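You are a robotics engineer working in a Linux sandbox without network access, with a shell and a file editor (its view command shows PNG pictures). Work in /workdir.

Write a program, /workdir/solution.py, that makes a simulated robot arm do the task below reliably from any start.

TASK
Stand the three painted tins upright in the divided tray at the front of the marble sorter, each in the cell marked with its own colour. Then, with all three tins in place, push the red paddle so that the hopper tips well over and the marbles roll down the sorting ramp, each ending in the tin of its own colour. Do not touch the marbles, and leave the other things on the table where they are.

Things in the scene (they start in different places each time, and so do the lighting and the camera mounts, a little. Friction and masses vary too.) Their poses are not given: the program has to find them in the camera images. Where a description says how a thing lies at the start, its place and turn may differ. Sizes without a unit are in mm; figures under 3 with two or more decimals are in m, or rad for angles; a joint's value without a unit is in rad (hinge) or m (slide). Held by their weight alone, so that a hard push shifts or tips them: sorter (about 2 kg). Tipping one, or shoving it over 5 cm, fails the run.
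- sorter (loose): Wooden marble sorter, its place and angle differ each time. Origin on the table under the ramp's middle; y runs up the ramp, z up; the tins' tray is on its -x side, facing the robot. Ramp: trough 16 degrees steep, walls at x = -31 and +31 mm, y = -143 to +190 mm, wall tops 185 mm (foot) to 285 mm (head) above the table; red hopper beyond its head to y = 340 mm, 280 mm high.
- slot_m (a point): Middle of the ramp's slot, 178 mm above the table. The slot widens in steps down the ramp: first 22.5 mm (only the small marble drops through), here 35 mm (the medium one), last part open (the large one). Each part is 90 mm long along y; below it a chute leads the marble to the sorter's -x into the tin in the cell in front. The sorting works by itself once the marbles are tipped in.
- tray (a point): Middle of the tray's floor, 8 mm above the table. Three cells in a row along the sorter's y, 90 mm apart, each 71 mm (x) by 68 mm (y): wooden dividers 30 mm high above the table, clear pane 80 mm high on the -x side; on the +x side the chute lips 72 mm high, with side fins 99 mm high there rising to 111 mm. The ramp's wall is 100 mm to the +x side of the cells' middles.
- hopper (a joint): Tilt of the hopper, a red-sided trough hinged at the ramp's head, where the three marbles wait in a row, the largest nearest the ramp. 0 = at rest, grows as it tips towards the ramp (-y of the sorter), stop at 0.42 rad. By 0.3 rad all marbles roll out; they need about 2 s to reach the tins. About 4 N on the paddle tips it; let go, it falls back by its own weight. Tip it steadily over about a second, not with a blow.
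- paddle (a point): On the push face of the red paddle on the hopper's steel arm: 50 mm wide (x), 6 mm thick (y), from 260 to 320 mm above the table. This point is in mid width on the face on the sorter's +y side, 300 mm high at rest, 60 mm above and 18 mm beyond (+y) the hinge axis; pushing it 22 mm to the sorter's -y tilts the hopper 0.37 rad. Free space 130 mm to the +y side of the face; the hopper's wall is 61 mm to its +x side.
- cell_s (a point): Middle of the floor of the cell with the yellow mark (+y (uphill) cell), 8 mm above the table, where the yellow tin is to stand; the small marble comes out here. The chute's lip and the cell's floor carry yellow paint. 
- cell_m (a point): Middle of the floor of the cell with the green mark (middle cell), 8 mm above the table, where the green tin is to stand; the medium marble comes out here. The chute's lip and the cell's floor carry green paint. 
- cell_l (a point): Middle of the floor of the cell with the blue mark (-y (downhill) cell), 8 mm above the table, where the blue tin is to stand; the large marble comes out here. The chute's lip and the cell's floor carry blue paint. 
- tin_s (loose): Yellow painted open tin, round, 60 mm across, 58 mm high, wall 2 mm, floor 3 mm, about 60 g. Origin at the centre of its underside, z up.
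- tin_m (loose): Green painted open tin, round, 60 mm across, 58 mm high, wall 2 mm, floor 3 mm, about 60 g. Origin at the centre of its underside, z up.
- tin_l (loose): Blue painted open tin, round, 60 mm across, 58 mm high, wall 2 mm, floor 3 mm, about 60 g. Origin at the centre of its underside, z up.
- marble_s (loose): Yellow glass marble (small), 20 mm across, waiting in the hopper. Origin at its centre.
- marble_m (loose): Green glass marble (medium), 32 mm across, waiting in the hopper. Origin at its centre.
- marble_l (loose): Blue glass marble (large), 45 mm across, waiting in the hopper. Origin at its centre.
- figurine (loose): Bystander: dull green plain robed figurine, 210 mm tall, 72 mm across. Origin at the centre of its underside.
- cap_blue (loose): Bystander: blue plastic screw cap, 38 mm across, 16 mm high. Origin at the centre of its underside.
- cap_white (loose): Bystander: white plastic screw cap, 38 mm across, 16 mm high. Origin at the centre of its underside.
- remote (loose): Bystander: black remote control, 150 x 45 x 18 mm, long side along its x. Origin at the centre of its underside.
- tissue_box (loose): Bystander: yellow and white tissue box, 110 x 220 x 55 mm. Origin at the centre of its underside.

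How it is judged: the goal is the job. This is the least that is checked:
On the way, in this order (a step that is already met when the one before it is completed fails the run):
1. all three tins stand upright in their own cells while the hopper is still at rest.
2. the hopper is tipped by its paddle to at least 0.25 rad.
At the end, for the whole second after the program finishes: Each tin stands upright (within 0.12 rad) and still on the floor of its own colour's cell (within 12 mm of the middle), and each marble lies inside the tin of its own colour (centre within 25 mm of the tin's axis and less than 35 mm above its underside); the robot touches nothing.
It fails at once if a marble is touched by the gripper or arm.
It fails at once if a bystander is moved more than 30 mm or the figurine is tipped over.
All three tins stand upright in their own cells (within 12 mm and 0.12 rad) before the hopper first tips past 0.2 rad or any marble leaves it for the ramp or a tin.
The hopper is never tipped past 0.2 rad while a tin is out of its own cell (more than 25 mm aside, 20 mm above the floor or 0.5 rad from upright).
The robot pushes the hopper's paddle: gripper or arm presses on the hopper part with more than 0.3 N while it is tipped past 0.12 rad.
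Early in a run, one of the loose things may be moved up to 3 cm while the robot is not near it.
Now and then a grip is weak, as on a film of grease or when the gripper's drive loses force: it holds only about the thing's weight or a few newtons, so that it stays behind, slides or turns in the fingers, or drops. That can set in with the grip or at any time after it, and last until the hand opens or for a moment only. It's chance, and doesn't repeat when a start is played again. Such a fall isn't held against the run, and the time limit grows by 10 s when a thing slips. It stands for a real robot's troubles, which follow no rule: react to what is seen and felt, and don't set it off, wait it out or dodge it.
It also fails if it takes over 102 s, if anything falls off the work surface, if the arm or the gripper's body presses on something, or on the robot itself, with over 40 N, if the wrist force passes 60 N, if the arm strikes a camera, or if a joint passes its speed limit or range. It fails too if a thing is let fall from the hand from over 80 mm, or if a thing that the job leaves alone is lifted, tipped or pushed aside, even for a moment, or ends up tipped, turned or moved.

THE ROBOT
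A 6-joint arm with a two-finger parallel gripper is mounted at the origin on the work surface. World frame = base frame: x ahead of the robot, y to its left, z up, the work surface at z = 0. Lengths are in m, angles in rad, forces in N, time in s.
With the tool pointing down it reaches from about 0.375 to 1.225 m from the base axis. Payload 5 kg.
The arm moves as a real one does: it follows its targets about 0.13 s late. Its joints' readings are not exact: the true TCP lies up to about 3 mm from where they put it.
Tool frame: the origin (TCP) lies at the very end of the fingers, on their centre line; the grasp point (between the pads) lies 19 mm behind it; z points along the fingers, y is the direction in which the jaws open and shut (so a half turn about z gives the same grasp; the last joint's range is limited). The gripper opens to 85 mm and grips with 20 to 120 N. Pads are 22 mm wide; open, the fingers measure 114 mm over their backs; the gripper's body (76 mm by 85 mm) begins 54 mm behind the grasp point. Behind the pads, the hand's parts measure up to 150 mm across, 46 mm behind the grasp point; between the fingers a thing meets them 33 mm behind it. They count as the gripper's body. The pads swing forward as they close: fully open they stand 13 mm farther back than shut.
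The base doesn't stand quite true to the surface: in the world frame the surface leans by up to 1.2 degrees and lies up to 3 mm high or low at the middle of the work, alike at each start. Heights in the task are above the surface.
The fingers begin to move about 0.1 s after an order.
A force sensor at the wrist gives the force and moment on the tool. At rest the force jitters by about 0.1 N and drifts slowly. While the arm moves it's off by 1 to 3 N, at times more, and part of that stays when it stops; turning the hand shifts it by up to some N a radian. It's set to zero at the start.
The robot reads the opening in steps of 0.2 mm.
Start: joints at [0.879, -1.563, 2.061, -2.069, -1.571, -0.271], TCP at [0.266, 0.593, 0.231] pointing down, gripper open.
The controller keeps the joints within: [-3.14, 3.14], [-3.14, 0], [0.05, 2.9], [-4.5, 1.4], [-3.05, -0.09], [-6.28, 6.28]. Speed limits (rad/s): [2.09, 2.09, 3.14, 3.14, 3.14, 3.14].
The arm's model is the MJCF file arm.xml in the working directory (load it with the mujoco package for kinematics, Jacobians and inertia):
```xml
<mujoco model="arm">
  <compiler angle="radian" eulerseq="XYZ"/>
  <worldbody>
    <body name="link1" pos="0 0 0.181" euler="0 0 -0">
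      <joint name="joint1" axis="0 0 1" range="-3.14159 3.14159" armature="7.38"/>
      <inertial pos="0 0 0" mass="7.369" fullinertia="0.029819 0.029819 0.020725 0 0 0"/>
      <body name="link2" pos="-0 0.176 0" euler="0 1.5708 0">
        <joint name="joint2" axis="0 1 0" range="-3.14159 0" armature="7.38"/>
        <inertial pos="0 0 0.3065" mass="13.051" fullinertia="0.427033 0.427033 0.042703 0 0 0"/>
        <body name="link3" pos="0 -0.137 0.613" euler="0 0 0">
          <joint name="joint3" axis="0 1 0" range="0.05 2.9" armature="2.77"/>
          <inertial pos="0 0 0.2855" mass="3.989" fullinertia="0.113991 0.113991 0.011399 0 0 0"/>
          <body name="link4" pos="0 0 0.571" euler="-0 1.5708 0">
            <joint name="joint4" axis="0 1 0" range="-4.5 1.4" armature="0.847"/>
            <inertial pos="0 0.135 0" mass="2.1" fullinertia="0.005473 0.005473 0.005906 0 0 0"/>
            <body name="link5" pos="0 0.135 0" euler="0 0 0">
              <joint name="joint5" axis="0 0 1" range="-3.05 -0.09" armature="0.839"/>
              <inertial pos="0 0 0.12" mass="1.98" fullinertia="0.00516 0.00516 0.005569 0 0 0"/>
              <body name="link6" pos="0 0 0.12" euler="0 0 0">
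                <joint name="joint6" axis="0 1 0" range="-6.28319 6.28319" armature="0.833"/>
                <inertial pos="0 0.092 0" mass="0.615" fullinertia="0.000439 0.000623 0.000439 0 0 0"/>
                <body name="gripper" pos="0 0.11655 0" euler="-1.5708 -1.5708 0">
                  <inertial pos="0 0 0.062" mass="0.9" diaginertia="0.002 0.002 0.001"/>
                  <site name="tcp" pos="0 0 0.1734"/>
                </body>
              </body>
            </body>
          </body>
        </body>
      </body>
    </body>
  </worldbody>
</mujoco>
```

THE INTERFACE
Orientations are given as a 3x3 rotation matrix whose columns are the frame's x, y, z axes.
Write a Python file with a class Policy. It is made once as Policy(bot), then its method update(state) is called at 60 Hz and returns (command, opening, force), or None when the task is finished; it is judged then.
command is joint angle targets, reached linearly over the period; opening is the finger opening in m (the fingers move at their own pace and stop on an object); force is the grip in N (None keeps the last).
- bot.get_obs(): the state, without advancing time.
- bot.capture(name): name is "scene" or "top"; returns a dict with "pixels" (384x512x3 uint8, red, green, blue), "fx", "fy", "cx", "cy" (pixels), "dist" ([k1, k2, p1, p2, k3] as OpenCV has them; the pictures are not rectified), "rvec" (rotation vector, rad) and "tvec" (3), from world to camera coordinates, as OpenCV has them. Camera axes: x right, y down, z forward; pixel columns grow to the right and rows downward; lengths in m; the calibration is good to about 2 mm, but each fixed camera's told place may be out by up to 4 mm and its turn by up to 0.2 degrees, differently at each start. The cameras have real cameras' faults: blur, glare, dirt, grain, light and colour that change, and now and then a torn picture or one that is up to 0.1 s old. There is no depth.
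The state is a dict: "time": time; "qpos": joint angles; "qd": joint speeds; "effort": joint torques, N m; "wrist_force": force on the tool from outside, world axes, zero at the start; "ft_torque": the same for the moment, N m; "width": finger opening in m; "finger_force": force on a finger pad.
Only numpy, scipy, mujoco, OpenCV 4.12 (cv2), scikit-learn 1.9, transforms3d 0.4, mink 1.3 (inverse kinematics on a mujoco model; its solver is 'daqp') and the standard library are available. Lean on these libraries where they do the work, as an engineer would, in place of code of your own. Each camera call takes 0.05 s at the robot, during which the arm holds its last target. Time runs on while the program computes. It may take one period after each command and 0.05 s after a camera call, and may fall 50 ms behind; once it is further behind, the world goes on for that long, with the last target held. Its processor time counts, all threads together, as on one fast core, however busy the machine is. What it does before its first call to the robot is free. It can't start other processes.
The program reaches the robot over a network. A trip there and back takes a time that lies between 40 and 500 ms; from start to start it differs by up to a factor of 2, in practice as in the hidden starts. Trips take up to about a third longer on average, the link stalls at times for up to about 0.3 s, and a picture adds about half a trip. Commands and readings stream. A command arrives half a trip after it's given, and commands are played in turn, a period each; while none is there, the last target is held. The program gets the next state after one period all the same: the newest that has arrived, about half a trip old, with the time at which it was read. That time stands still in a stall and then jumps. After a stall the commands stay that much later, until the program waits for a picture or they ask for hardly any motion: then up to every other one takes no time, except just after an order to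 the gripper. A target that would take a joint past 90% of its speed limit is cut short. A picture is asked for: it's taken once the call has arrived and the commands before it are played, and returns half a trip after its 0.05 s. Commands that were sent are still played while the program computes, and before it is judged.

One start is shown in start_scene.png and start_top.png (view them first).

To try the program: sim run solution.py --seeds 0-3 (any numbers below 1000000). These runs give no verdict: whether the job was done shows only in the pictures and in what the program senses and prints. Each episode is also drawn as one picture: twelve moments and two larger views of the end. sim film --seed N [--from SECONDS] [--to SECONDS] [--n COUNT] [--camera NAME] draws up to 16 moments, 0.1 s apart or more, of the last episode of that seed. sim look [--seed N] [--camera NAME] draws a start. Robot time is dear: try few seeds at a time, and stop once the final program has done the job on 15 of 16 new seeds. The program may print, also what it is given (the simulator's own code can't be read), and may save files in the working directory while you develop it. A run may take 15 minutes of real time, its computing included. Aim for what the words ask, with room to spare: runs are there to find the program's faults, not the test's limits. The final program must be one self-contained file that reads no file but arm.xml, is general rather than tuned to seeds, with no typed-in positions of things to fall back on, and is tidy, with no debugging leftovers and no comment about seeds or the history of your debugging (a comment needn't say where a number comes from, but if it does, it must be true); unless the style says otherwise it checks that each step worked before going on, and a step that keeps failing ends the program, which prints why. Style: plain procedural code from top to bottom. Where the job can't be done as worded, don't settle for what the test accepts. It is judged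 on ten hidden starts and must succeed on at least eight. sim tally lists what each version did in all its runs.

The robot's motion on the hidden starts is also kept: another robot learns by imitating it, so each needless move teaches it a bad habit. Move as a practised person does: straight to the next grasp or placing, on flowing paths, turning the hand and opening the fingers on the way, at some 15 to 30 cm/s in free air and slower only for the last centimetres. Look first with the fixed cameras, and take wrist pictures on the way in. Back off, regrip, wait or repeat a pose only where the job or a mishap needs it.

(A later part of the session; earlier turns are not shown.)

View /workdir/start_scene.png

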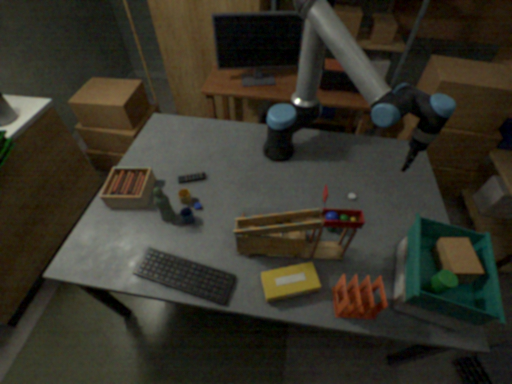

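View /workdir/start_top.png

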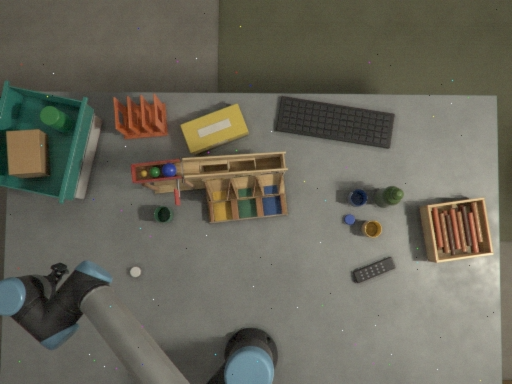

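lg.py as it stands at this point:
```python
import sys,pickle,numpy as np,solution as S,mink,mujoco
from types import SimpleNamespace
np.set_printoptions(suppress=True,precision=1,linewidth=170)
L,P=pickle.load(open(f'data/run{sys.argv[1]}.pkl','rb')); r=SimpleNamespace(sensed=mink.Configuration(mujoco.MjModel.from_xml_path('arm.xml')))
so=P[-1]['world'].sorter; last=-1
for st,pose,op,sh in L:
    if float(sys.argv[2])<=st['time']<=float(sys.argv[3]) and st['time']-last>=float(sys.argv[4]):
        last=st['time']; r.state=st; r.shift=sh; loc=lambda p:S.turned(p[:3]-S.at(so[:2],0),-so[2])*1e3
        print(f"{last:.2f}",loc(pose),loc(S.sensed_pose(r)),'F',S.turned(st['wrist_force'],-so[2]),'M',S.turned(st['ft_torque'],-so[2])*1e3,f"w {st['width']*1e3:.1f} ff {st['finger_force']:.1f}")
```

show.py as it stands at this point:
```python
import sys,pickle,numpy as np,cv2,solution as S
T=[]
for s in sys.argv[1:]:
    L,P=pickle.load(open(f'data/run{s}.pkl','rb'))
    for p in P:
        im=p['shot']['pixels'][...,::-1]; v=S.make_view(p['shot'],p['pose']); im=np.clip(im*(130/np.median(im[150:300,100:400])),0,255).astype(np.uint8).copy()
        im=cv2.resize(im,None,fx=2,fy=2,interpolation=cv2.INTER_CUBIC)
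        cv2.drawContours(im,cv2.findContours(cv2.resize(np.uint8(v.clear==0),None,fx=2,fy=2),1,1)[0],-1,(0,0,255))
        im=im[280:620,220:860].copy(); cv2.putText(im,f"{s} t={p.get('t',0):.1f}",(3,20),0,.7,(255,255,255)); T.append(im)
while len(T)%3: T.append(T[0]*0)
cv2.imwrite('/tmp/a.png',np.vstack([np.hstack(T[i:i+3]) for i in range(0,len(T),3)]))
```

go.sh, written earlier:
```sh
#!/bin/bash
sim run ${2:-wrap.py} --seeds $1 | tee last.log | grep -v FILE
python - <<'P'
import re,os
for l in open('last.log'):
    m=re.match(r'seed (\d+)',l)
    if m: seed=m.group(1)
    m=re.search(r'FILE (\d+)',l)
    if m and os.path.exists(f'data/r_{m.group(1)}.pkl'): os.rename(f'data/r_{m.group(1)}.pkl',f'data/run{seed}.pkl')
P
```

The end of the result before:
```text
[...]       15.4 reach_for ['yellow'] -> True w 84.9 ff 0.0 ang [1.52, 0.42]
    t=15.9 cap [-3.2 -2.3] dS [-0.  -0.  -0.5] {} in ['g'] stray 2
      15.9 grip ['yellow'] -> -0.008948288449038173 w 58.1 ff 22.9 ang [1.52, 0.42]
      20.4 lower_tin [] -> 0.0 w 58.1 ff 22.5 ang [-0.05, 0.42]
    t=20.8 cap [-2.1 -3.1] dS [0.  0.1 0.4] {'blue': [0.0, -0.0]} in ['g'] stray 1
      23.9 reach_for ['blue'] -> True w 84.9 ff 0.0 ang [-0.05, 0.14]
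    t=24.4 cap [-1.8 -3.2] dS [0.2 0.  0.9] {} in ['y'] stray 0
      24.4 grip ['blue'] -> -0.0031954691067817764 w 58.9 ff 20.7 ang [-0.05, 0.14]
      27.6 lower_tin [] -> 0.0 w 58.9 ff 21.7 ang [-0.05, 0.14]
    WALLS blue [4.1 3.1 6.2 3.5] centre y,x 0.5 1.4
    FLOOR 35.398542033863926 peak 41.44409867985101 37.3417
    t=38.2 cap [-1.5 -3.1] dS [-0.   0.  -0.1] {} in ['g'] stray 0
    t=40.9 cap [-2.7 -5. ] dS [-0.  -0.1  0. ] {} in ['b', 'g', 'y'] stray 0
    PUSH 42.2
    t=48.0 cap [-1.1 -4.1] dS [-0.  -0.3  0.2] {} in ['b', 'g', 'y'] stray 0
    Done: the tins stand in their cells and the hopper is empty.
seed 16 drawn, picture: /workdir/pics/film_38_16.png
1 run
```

```bash
cd /workdir; python lg.py 16 11.8 12.7 .03; echo; python lg.py 16 15.8 16.6 .06; echo; python lg.py 16 36.2 37.9 .06; echo;  python lg.py 16 42.2 47 .08; python show.py 16
```

View /tmp/a.png

```text
12.02 [   6.4 -173.4   27.4] [   6.6 -173.5   27.2] F [-0.   0.2 -0.7] M [-867.4 -133.7 -256.5] w 58.5 ff 15.6
12.05 [   6.4 -173.4   28.6] [   6.5 -173.4   27.1] F [-0.   0.1  1. ] M [-735.5 -103.7   -0.6] w 58.1 ff 20.2
12.10 [   6.4 -173.7   31.8] [   6.5 -173.4   27.1] F [ 0.2  0.1 -0.5] M [-874.1  -52.9    5.1] w 58.3 ff 14.4
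12.14 [   6.4 -174.6   36.6] [   6.5 -173.4   27.1] F [0.4 0.2 0.4] M [-780.4 -116.    -9.7] w 58.3 ff 10.1
12.18 [   6.4 -174.6   36.6] [   6.5 -173.4   27.1] F [ 0.3 -0.  -0.7] M [-858.2  -76.1    2.3] w 58.3 ff 9.5
12.22 [   6.4 -174.6   36.6] [   6.4 -173.3   27.2] F [-0.1  0.4 -1. ] M [-909.   -20.9   15.5] w 58.3 ff 9.4
12.27 [   6.4 -174.6   36.6] [   6.3 -173.3   27.9] F [ 0.2  0.8 -1.2] M [-900.5  -37.5   15.4] w 58.3 ff 9.3
12.30 [   6.4 -174.6   36.6] [   6.3 -173.4   28.8] F [ 0.   0.6 -2.1] M [-913.3  -27.4   20.1] w 58.3 ff 9.3
12.33 [   6.4 -174.6   36.6] [   6.2 -173.6   30.4] F [ 0.   0.5 -1.1] M [-898.3   -9.6   24.9] w 58.3 ff 9.3
12.37 [   6.4 -174.6   36.6] [   6.2 -173.8   32.3] F [-0.4  0.2  0.2] M [-839.3  -26.9   27.6] w 58.3 ff 9.2
12.40 [   6.4 -174.6   36.6] [   6.4 -174.2   33.9] F [-0.1 -0.5  0.4] M [-843.6  -55.4   10.5] w 58.3 ff 9.2
12.44 [   6.4 -174.6   36.6] [   6.5 -174.4   35.3] F [-0.3  0.   0.5] M [-777.9  -54.3   14. ] w 62.9 ff 0.0
12.48 [   6.4 -174.8   37.2] [   6.5 -174.6   36. ] F [ 0.2 -0.1  0.3] M [-795.1  -46.8   15.4] w 68.8 ff 0.0
12.52 [   6.4 -175.2   38.1] [   6.5 -174.6   36.3] F [ 0.6 -0.2  0.1] M [-792.1  -43.2   16.6] w 73.3 ff 0.0
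12.55 [   6.4 -176.    39.9] [   6.5 -174.6   36.5] F [ 0.4  0.2 -0.3] M [-793.3  -39.3   15.3] w 77.9 ff 0.0
12.58 [   6.4 -177.2   42.3] [   6.5 -174.7   36.6] F [ 0.2  0.4 -0.3] M [-794.3  -41.    16.1] w 82.3 ff 0.0
12.62 [   6.4 -178.6   45.5] [   6.5 -174.6   36.6] F [-0.1  0.2 -0.5] M [-791.4  -27.4   22.1] w 84.7 ff 0.0
12.66 [   6.4 -181.3   51.7] [   6.4 -174.6   36.6] F [ 0.3  0.2 -0.7] M [-791.6  -29.6   16.8] w 84.9 ff 0.0
12.70 [   6.4 -183.5   56.6] [   6.4 -174.7   36.9] F [ 0.6  0.5 -1.2] M [-795.9  -40.3   14.7] w 84.9 ff 0.0

16.08 [   6.6 -171.7   27.4] [   6.7 -171.8   27.1] F [0.  0.2 2.1] M [-594.1    1.1   49.5] w 58.1 ff 22.9
16.17 [   6.6 -172.    31.8] [   6.7 -171.8   27.1] F [-0.   0.2  2.2] M [-597.     8.1   40. ] w 58.1 ff 22.9
16.24 [   6.6 -174.    40.8] [   6.7 -171.7   27.1] F [0.5 0.2 1.2] M [-726.8 -108.3   -7.7] w 58.1 ff 22.8
16.32 [   6.5 -177.9   50.9] [   6.5 -171.6   27.6] F [ 0.2  0.4 -1.5] M [-906.8  -40.1   17.9] w 58.1 ff 22.6
16.38 [   6.5 -183.3   61.7] [   6.3 -171.8   29.8] F [ 0.5  1.1 -1.6] M [-899.1  -25.9   24.8] w 58.1 ff 22.6
16.45 [   6.1 -187.9   69.8] [   6.3 -172.5   34.5] F [ 0.2  1.7 -1.4] M [-865.9  -34.2   21.8] w 58.1 ff 22.6
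16.52 [   1.4 -192.6   77.3] [   6.3 -174.5   41.4] F [ 0.6  1.1 -2.3] M [-842.9  -28.    13.4] w 58.1 ff 22.6
16.60 [ -11.4 -198.8   86.4] [   6.4 -179.4   53.2] F [-0.3  0.8 -0.2] M [-840.8  -19.    11. ] w 58.1 ff 22.6

36.22 [-129.8  -89.6   38.7] [-129.8  -89.6   39.9] F [-1.2  0.6 -0.6] M [ 34.3 337.9 -28.7] w 58.9 ff 22.1
36.28 [-129.8  -89.6   38.3] [-129.8  -89.6   39.8] F [-1.1  0.4 -0.8] M [ 39.5 336.9 -37.2] w 58.9 ff 22.1
36.35 [-129.8  -89.6   37.9] [-129.8  -89.6   39.5] F [-1.   0.2 -0.9] M [ 47.  345.9 -39.1] w 58.9 ff 22.1
36.42 [-129.8  -89.6   37.5] [-129.8  -89.6   39.1] F [-1.2  0.6 -0.8] M [ 54.2 337.4 -40.7] w 58.9 ff 22.1
36.50 [-129.8  -89.6   37. ] [-129.8  -89.6   38.6] F [-0.9  0.3 -0.9] M [ 36.8 337.9 -31.5] w 58.9 ff 22.1
36.57 [-129.8  -89.6   36.6] [-129.8  -89.6   38.2] F [-1.3  0.7 -1.1] M [ 44.4 332.4 -39.5] w 58.9 ff 22.1
36.63 [-129.8  -89.6   36.2] [-129.8  -89.6   37.8] F [-1.1  0.7 -0.9] M [ 51.5 326.8 -34.7] w 58.9 ff 22.1
36.72 [-129.8  -89.6   35.7] [-129.8  -89.6   37.3] F [-1.3  0.6 -0.9] M [ 52.7 329.1 -40. ] w 58.9 ff 22.1
36.78 [-129.8  -89.6   35.3] [-129.8  -89.6   36.9] F [-1.3  0.8 -0.9] M [ 61.2 330.3 -42.3] w 58.9 ff 22.1
36.85 [-129.8  -89.6   34.9] [-129.8  -89.6   36.5] F [-1.6  0.8 -1.2] M [ 65.7 339.2 -46.4] w 58.9 ff 22.1
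36.92 [-129.8  -89.6   34.5] [-129.8  -89.6   36.1] F [-1.6  0.5 -1.3] M [ 55.  342.4 -43.1] w 58.9 ff 22.1
36.99 [-129.8  -89.6   34. ] [-129.8  -89.6   35.6] F [-1.6  0.5 -1. ] M [ 49.6 339.5 -43.6] w 58.9 ff 22.1
37.06 [-129.8  -89.6   33.6] [-129.7  -89.6   35.3] F [-3.5  1.9  8.6] M [502.6 536.5  17.6] w 58.9 ff 22.9
37.12 [-129.8  -89.6   33.2] [-129.4  -89.8   35.2] F [-4.3  3.  16.2] M [900.4 589.6  46.2] w 58.9 ff 23.5
37.20 [-129.8  -89.6   32.8] [-129.   -90.1   35.1] F [-5.9  4.1 25.7] M [1335.4  724.6   83.6] w 58.9 ff 24.2
37.27 [-129.8  -89.6   32.4] [-128.7  -90.3   35.1] F [-7.7  5.2 33.5] M [1729.2  862.1  115. ] w 58.9 ff 24.9
37.33 [-129.8  -89.6   32. ] [-128.4  -90.5   35. ] F [-8.9  3.8 33.8] M [1298.6 1210.5  118.4] w 58.9 ff 24.7
37.41 [-129.8  -89.6   33. ] [-128.2  -90.7   34.8] F [-12.5   9.3  49. ] M [2551.9 1669.   372.7] w 58.9 ff 25.9
37.48 [-129.8  -89.6   33. ] [-128.   -90.8   34.5] F [-7.4  6.8 42.7] M [1890.8  558.2  328.8] w 58.9 ff 24.5
37.55 [-129.8  -89.6   33. ] [-127.9  -90.8   34.2] F [-5.6  6.8 40.3] M [1717.8  299.8  337.5] w 58.9 ff 23.4
37.63 [-129.8  -89.6   33. ] [-128.   -90.8   34.3] F [ 3.8  1.2 21.1] M [  173.2 -1663.7    96. ] w 58.9 ff 21.8
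37.88 [-129.6  -89.6   33.3] [-128.1  -90.7   34.4] F [ 4.1 -0.7 17.3] M [ -317.2 -1641.1   -14.5] w 58.9 ff 21.2

42.20 [-88.9 227.1 305. ] [-88.9 227.7 305. ] F [-1.2  0.5 -0.2] M [ 26.8 306.1 -45.3] w 0.0 ff 0.0
42.30 [-88.9 225.9 305. ] [-88.9 227.4 305. ] F [-1.2  0.5  0.1] M [ 44.3 312.7 -42.2] w 0.0 ff 0.0
42.38 [-88.9 224.9 305. ] [-88.9 227.3 305. ] F [-1.1  0.6 -0.2] M [ 60.  306.3 -32.2] w 0.0 ff 0.0
42.47 [-88.9 223.9 305. ] [-88.9 226.9 305. ] F [-1.2  0.4 -0.4] M [ 64.5 298.8 -26.1] w 0.0 ff 0.0
42.55 [-88.9 222.9 305. ] [-88.9 226.1 305. ] F [-0.8  0.6 -0. ] M [ 50.4 307.8 -32.5] w 0.0 ff 0.0
42.63 [-88.9 221.9 305. ] [-88.9 225.2 305. ] F [-1.1  0.3  0.1] M [ 45.  303.8 -30.4] w 0.0 ff 0.0
42.72 [-88.9 220.9 305. ] [-88.9 224.2 305. ] F [-1.   0.3  0.2] M [ 41.1 312.7 -32.5] w 0.0 ff 0.0
42.82 [-88.9 219.7 305. ] [-88.9 223.  305. ] F [-1.4  0.3 -0.4] M [ 43.4 315.6 -33.8] w 0.0 ff 0.0
42.90 [-88.9 218.7 305. ] [-88.9 222.  305. ] F [-1.4  0.1 -0.2] M [ 59.3 309.8 -37.2] w 0.0 ff 0.0
42.99 [-88.9 217.5 305. ] [-88.9 220.9 305. ] F [-1.2  0.  -0.4] M [ 51.7 305.1 -35.8] w 0.0 ff 0.0
43.08 [-88.9 216.5 305. ] [-88.9 219.8 305. ] F [-1.   0.7  0.2] M [ 47.5 304.5 -41.2] w 0.0 ff 0.0
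43.17 [-88.9 215.3 305. ] [-88.9 218.8 305.1] F [-2.   3.8  1.7] M [939.8 466.8  61.4] w -0.0 ff 1.7
43.27 [-88.9 214.3 305. ] [-88.9 217.8 305.2] F [-2.3  4.2  2.5] M [997.9 565.6  51.2] w -0.0 ff 1.8
43.35 [-88.9 213.3 305. ] [-88.8 216.8 305.2] F [-2.2  4.3  3.2] M [985.3 463.1  55.3] w -0.0 ff 1.8
43.45 [-88.9 212.1 305. ] [-88.8 215.6 305.3] F [-2.   4.1  3.6] M [982.8 403.3  62.8] w -0.0 ff 1.9
43.54 [-88.9 210.9 305. ] [-88.8 214.5 305.3] F [-1.9  4.2  3.4] M [962.5 332.3  62. ] w -0.0 ff 1.8
43.63 [-88.9 209.9 305. ] [-88.7 213.4 305.4] F [-1.3  3.6  3.7] M [902.7 273.9  61.9] w -0.0 ff 1.8
43.72 [-88.9 208.9 305. ] [-88.7 212.4 305.4] F [-1.2  3.7  3.6] M [827.  226.   58.7] w -0.0 ff 1.6
43.80 [-88.9 207.9 305. ] [-88.7 211.4 305.4] F [-1.   3.   2.9] M [742.8 192.2  51.3] w -0.0 ff 1.5
43.88 [-88.9 206.9 305. ] [-88.7 210.3 305.4] F [-0.6  3.   2.6] M [706.2 192.6  46.5] w -0.0 ff 1.4
43.98 [-88.9 205.7 305. ] [-88.8 209.2 305.3] F [-1.1  3.   2.3] M [654.  199.5  35.5] w -0.0 ff 1.3
44.07 [-88.9 204.7 305. ] [-88.8 208.1 305.3] F [-0.8  3.   2.6] M [614.4 191.6  38. ] w -0.0 ff 1.2
44.15 [-88.9 203.7 305. ] [-88.8 207.1 305.3] F [-1.3  2.5  2.1] M [588.8 209.9  29.2] w -0.0 ff 1.2
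44.25 [-88.9 202.5 305. ] [-88.8 205.9 305.3] F [-0.7  1.9  2.8] M [547.7 192.1  33.3] w -0.0 ff 1.2
44.34 [-88.9 201.3 305. ] [-88.8 204.8 305.3] F [-1.3  2.2  2.6] M [539.8 212.3  28. ] w -0.0 ff 1.2
44.44 [-88.9 200.1 305. ] [-88.8 203.6 305.3] F [-0.8  1.5  1. ] M [362.9  57.9  13.3] w -0.0 ff 0.7
44.53 [-88.9 199.1 305. ] [-88.8 202.5 305.3] F [-0.6  2.7  2.1] M [527.8  49.3  31.1] w -0.0 ff 1.1
44.62 [-88.9 197.9 305. ] [-88.8 201.4 305.3] F [-1.2  2.6  2.5] M [517.3  83.7  22.8] w -0.0 ff 1.1
44.88 [-88.9 194.9 305. ] [-88.8 199.  305.1] F [-1.4  2.3  0.7] M [522.4 284.    9. ] w -0.0 ff 0.9
44.97 [-88.9 193.9 305. ] [-88.9 198.9 305.1] F [-1.2  2.3  0.2] M [488.  321.8  -3.7] w -0.0 ff 0.8
45.05 [-88.9 192.9 305. ] [-88.9 198.7 305.1] F [-0.9  2.5  0.4] M [542.8 278.1  22.4] w -0.0 ff 0.9
45.15 [-88.9 191.7 305. ] [-88.9 197.8 305.1] F [-1.3  2.6  0.2] M [540.2 281.1  13.5] w -0.0 ff 0.9
45.24 [-88.9 190.5 305. ] [-88.9 196.8 305. ] F [-0.7  2.5 -0.1] M [545.5 234.1  19.2] w -0.0 ff 0.8
45.33 [-88.9 189.5 305. ] [-89.  195.7 305. ] F [-0.7  2.1 -0.5] M [556.  201.3  21. ] w -0.0 ff 0.8
45.42 [-88.9 188.5 305. ] [-89.  194.7 305. ] F [-0.5  1.9 -1.2] M [561.3 164.5  25.2] w -0.0 ff 0.7
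45.51 [-88.9 187.3 305. ] [-89.  193.6 304.9] F [-0.9  1.9 -0.4] M [543.5 221.7  31.3] w -0.0 ff 0.7
45.60 [-88.9 186.3 305. ] [-89.  192.5 304.9] F [-0.9  2.6 -0.8] M [554.8 267.4  17.7] w -0.0 ff 0.7
45.69 [-88.9 185.1 305. ] [-89.  191.4 304.9] F [-1.   2.8 -0.9] M [581.4 295.4   8.8] w -0.0 ff 0.7
45.77 [-88.9 187.7 305. ] [-89.  190.4 304.9] F [-1.3  2.7 -0.7] M [565.7 314.2  20.4] w -0.0 ff 0.7
45.87 [-88.9 190.3 305. ] [-89.  189.3 304.9] F [-1.1  2.4 -0.7] M [564.2 335.2   9.7] w -0.0 ff 0.7
45.95 [-88.9 193.2 305. ] [-89.  188.3 304.9] F [-1.1  2.2 -1.5] M [565.8 329.1  16.6] w -0.0 ff 0.7
46.05 [-88.9 196.7 305. ] [-89.  187.1 304.9] F [-1.3  5.7 -2. ] M [1593.3  283.7  129.4] w -0.0 ff 2.2
46.14 [-88.9 200.2 305. ] [-89.1 186.3 304.9] F [-2.3  4.3 -0.3] M [1278.2  590.6   71.4] w -0.0 ff 2.1
46.23 [-88.9 203.1 305. ] [-89.  187.2 304.9] F [-2.5  1.4  0.9] M [230.8 570.5 -38.5] w -0.0 ff 0.4
46.32 [-88.9 206.  305. ] [-88.9 189.3 305.1] F [-2.5  1.5  1.4] M [238.1 465.6 -31. ] w -0.0 ff 0.6
46.41 [-88.9 209.5 305. ] [-88.9 192.2 305.1] F [-1.3  1.1  1.7] M [251.1 306.8 -14.1] w -0.0 ff 0.7
46.49 [-88.9 212.4 305. ] [-88.8 195.1 305.2] F [-2.3  2.2  1.9] M [284.3 293.1 -19.9] w -0.0 ff 0.7
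46.58 [-88.9 215.4 305. ] [-88.8 198.  305.2] F [-1.3  2.2  2.1] M [304.4 292.9  -6.5] w -0.0 ff 0.7
46.67 [-88.9 221.3 305. ] [-88.8 201.2 305.2] F [-1.6  1.6  1.3] M [331.  292.1  -3. ] w -0.0 ff 0.7
46.75 [-88.9 231.8 305. ] [-88.9 204.1 305.1] F [-1.4  2.3  1. ] M [357.5 271.7  -1.6] w -0.0 ff 0.6
46.83 [-88.9 240.  305. ] [-88.9 207.1 305.1] F [-0.4  1.1  0. ] M [354.9 179.4   5.8] w -0.0 ff 0.5
46.92 [-93.  245.1 305. ] [-89. 210. 305.] F [-1.3  2.2 -0.2] M [345.8 300.2  -3.4] w -0.0 ff 0.5
47.00 [-103.9  248.7  305. ] [-89.  212.9 304.9] F [-1.1  1.8 -0.5] M [323.4 334.7 -15.7] w -0.0 ff 0.5
```

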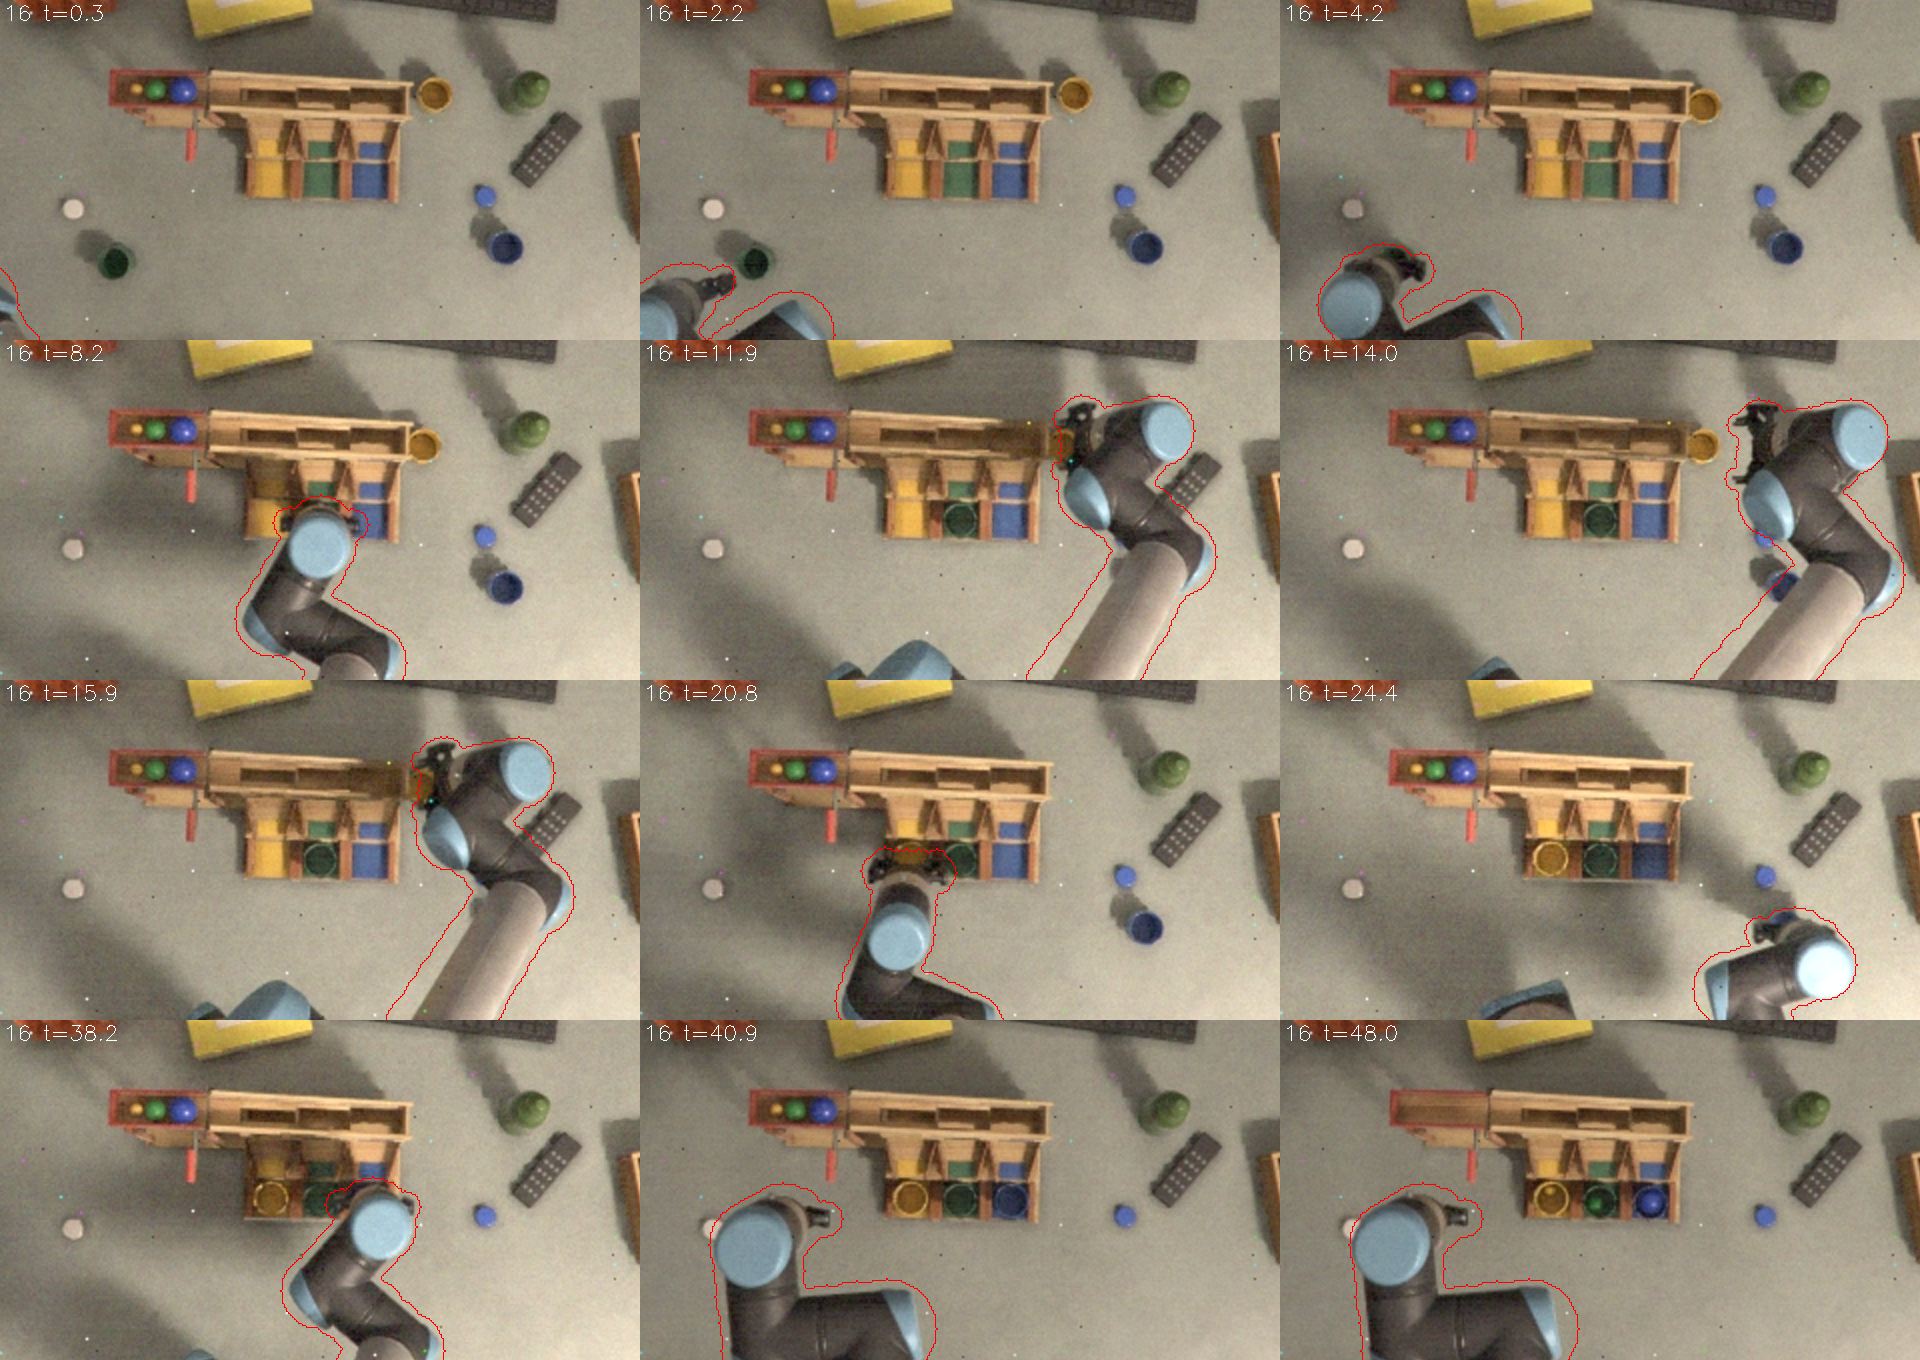

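```bash
cd /workdir; sed -i 's/^PADDLE_STROKE = 0.0235 .*/PADDLE_STROKE = 0.028                       # from first touch; the hopper meets its stop at 0.032/' solution.py; cat wrap.py > exp2.py; cat >> exp2.py <<'E'
_grip=S.grip
def rep(r,msg,t=.5):
    o=[]
    for _ in range(5):
        yield from S.hold(r,t/5); o.append((round(r.state['width']*1e3,1),round(r.state['finger_force'],1)))
    print('   ',msg,o)
def grip(robot,world,name):
    a=yield from _grip(robot,world,name)
    if name=='blue': return a
    yield from rep(robot,'held',.8)
    robot.opening=.001; yield from rep(robot,'new opening')
    S.GRIP_FORCE=24; yield from rep(robot,'force 24')
    S.GRIP_FORCE=20; yield from rep(robot,'force 20')
    w=robot.state['width']
    for d in (.004,.002,.001,.0005,0):
        robot.opening=w-d; yield from rep(robot,f'w-{d}')
    robot.opening=0; yield from rep(robot,'shut')
    return a
S.grip=grip
_in=S.way_into_cell
def deep(seat): c=_in(seat); c[-1]=S.moved(seat,-.007*S.UP); return c
_seat=S.seat_tin
def seat(robot,world,name,ahead):
    S.way_into_cell=deep if name!='green' else _in; n=len(LOG); r=yield from _seat(robot,world,name,ahead); S.way_into_cell=_in
    yield from S.hold(robot,.3); print('PEAK',max(np.linalg.norm(l[0]['wrist_force']) for l in LOG[n:])); return r
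S.seat_tin=seat
E
./go.sh 16 exp2.py
```

```text
seed 16: ran (45.52 s, 0.36 s of it while the program computed)
  peaks (forces smoothed over 0.04 s; joint_speed as a share of its limit): {'wrist_N': 51.64, 'joint_speed': 0.55}
  printed:
    t=0.3 cap None dS None {'yellow': [0.612, -0.275], 'green': [0.321, 0.308], 'blue': [0.334, -0.392]} in [] stray 2
    t=2.2 cap [-2.2 -4.2] dS [0.  0.1 0.3] {'yellow': [-0.2, 0.2], 'green': [-0.3, 0.1], 'blue': [0.1, -0.0]} in [] stray 2
      3.7 reach_for ['green'] -> True w 84.9 ff 0.0 ang [-0.05, 0.14]
    t=4.2 cap [-1.8 -4.6] dS [0.  0.1 0.1] {'yellow': [-19.3, 21.5], 'blue': [0.2, 0.3]} in [] stray 2
      4.2 grip ['green'] -> -0.00324918591329772 w 60.4 ff 20.6 ang [-0.05, 0.14]
        held [(60.4, 20.6), (60.4, 20.6), (60.4, 20.6), (60.4, 20.6), (60.4, 20.6)]
        new opening [(60.4, 20.6), (60.4, 20.6), (60.4, 20.6), (60.4, 20.6), (60.4, 20.6)]
        force 24 [(60.4, 20.6), (60.2, 24.4), (60.2, 24.4), (60.2, 24.4), (60.2, 24.4)]
        force 20 [(60.2, 24.4), (60.2, 24.4), (60.2, 24.4), (60.2, 24.4), (60.2, 24.4)]
        w-0.004 [(60.2, 24.4), (60.2, 24.4), (60.2, 24.4), (60.2, 24.4), (60.2, 24.4)]
        w-0.002 [(60.2, 24.4), (60.2, 24.4), (60.2, 24.4), (60.2, 24.4), (60.2, 24.4)]
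        w-0.001 [(60.2, 24.4), (60.2, 24.4), (60.2, 24.4), (60.2, 24.4), (60.2, 24.4)]
        w-0.0005 [(60.2, 24.4), (60.2, 24.4), (60.2, 24.4), (60.2, 24.4), (60.2, 24.4)]
        w-0 [(60.2, 24.4), (60.2, 24.4), (60.2, 24.1), (60.2, 24.1), (60.2, 24.1)]
        shut [(60.2, 24.1), (60.2, 24.1), (60.2, 24.1), (60.2, 24.1), (60.2, 24.1)]
      13.2 lower_tin [] -> 0.0 w 60.2 ff 23.6 ang [-0.05, 0.14]
    PEAK 6.772493540499768
    t=13.9 cap [-1.8 -3. ] dS [-0.   0.   0.3] {'yellow': [-0.0, 0.1], 'blue': [-0.1, -0.3]} in [] stray 2
      17.1 reach_for ['yellow'] -> True w 84.9 ff 0.0 ang [1.52, 0.42]
    t=17.6 cap [-2.9 -1.9] dS [-0.1 -0.  -0.5] {} in ['g'] stray 2
      17.6 grip ['yellow'] -> -0.009545715862568962 w 60.0 ff 21.2 ang [1.52, 0.42]
        held [(60.0, 21.2), (60.0, 21.2), (60.0, 21.2), (60.0, 21.2), (60.0, 21.2)]
        new opening [(60.0, 21.2), (60.0, 21.2), (60.0, 21.2), (60.0, 21.2), (60.0, 21.2)]
        force 24 [(60.0, 21.2), (60.0, 24.9), (60.0, 24.9), (60.0, 24.9), (60.0, 24.9)]
        force 20 [(60.0, 24.9), (60.0, 24.9), (60.0, 24.9), (60.0, 24.9), (60.0, 24.9)]
        w-0.004 [(60.0, 24.9), (60.0, 24.9), (60.0, 24.9), (60.0, 24.9), (60.0, 24.9)]
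        w-0.002 [(60.0, 24.9), (60.0, 24.9), (60.0, 24.9), (60.0, 24.9), (60.0, 24.9)]
        w-0.001 [(60.0, 24.9), (60.0, 24.9), (60.0, 24.9), (60.0, 24.9), (60.0, 24.9)]
        w-0.0005 [(60.0, 24.9), (60.0, 24.9), (60.0, 24.9), (60.0, 24.9), (60.0, 24.9)]
        w-0 [(60.0, 24.9), (60.0, 24.9), (60.0, 19.7), (60.0, 19.7), (60.0, 19.7)]
        shut [(60.0, 19.7), (60.0, 19.7), (60.0, 20.8), (60.0, 20.8), (60.0, 20.8)]
      27.3 lower_tin [] -> 0.0 w 60.0 ff 21.8 ang [-0.05, 0.42]
    PEAK 52.371400196285954
    t=28.1 cap [-2.2 -3.1] dS [0.1 0.1 0.3] {'blue': [-0.1, -0.1]} in ['g'] stray 1
      31.3 reach_for ['blue'] -> True w 84.9 ff 0.0 ang [-0.05, 0.14]
    t=31.8 cap [-1.8 -2.4] dS [0.1 0.1 0.5] {} in ['y'] stray 1
      31.8 grip ['blue'] -> -0.002964804437041747 w 58.9 ff 20.8 ang [-0.05, 0.14]
      34.9 lower_tin [] -> 0.0 w 58.9 ff 21.7 ang [-0.05, 0.14]
    PEAK 44.17220304128955
    t=35.7 cap [-1.1 -2.5] dS [0.1 0.  0.3] {} in ['g', 'y'] stray 0
    t=38.4 cap [-2.7 -5.1] dS [0.  0.1 0.1] {} in ['b', 'g', 'y'] stray 0
      42.0 push_paddle [] -> True w -0.0 ff 0.7 ang [-0.05, 0.14]
    t=44.2 cap [-2.  -3.7] dS [-0.1 -0.3 -0.7] {} in ['b', 'g', 'y'] stray 0
    Done: the tins stand in their cells and the hopper is empty.
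seed 16 drawn, picture: /workdir/pics/film_39_16.png
1 run
```

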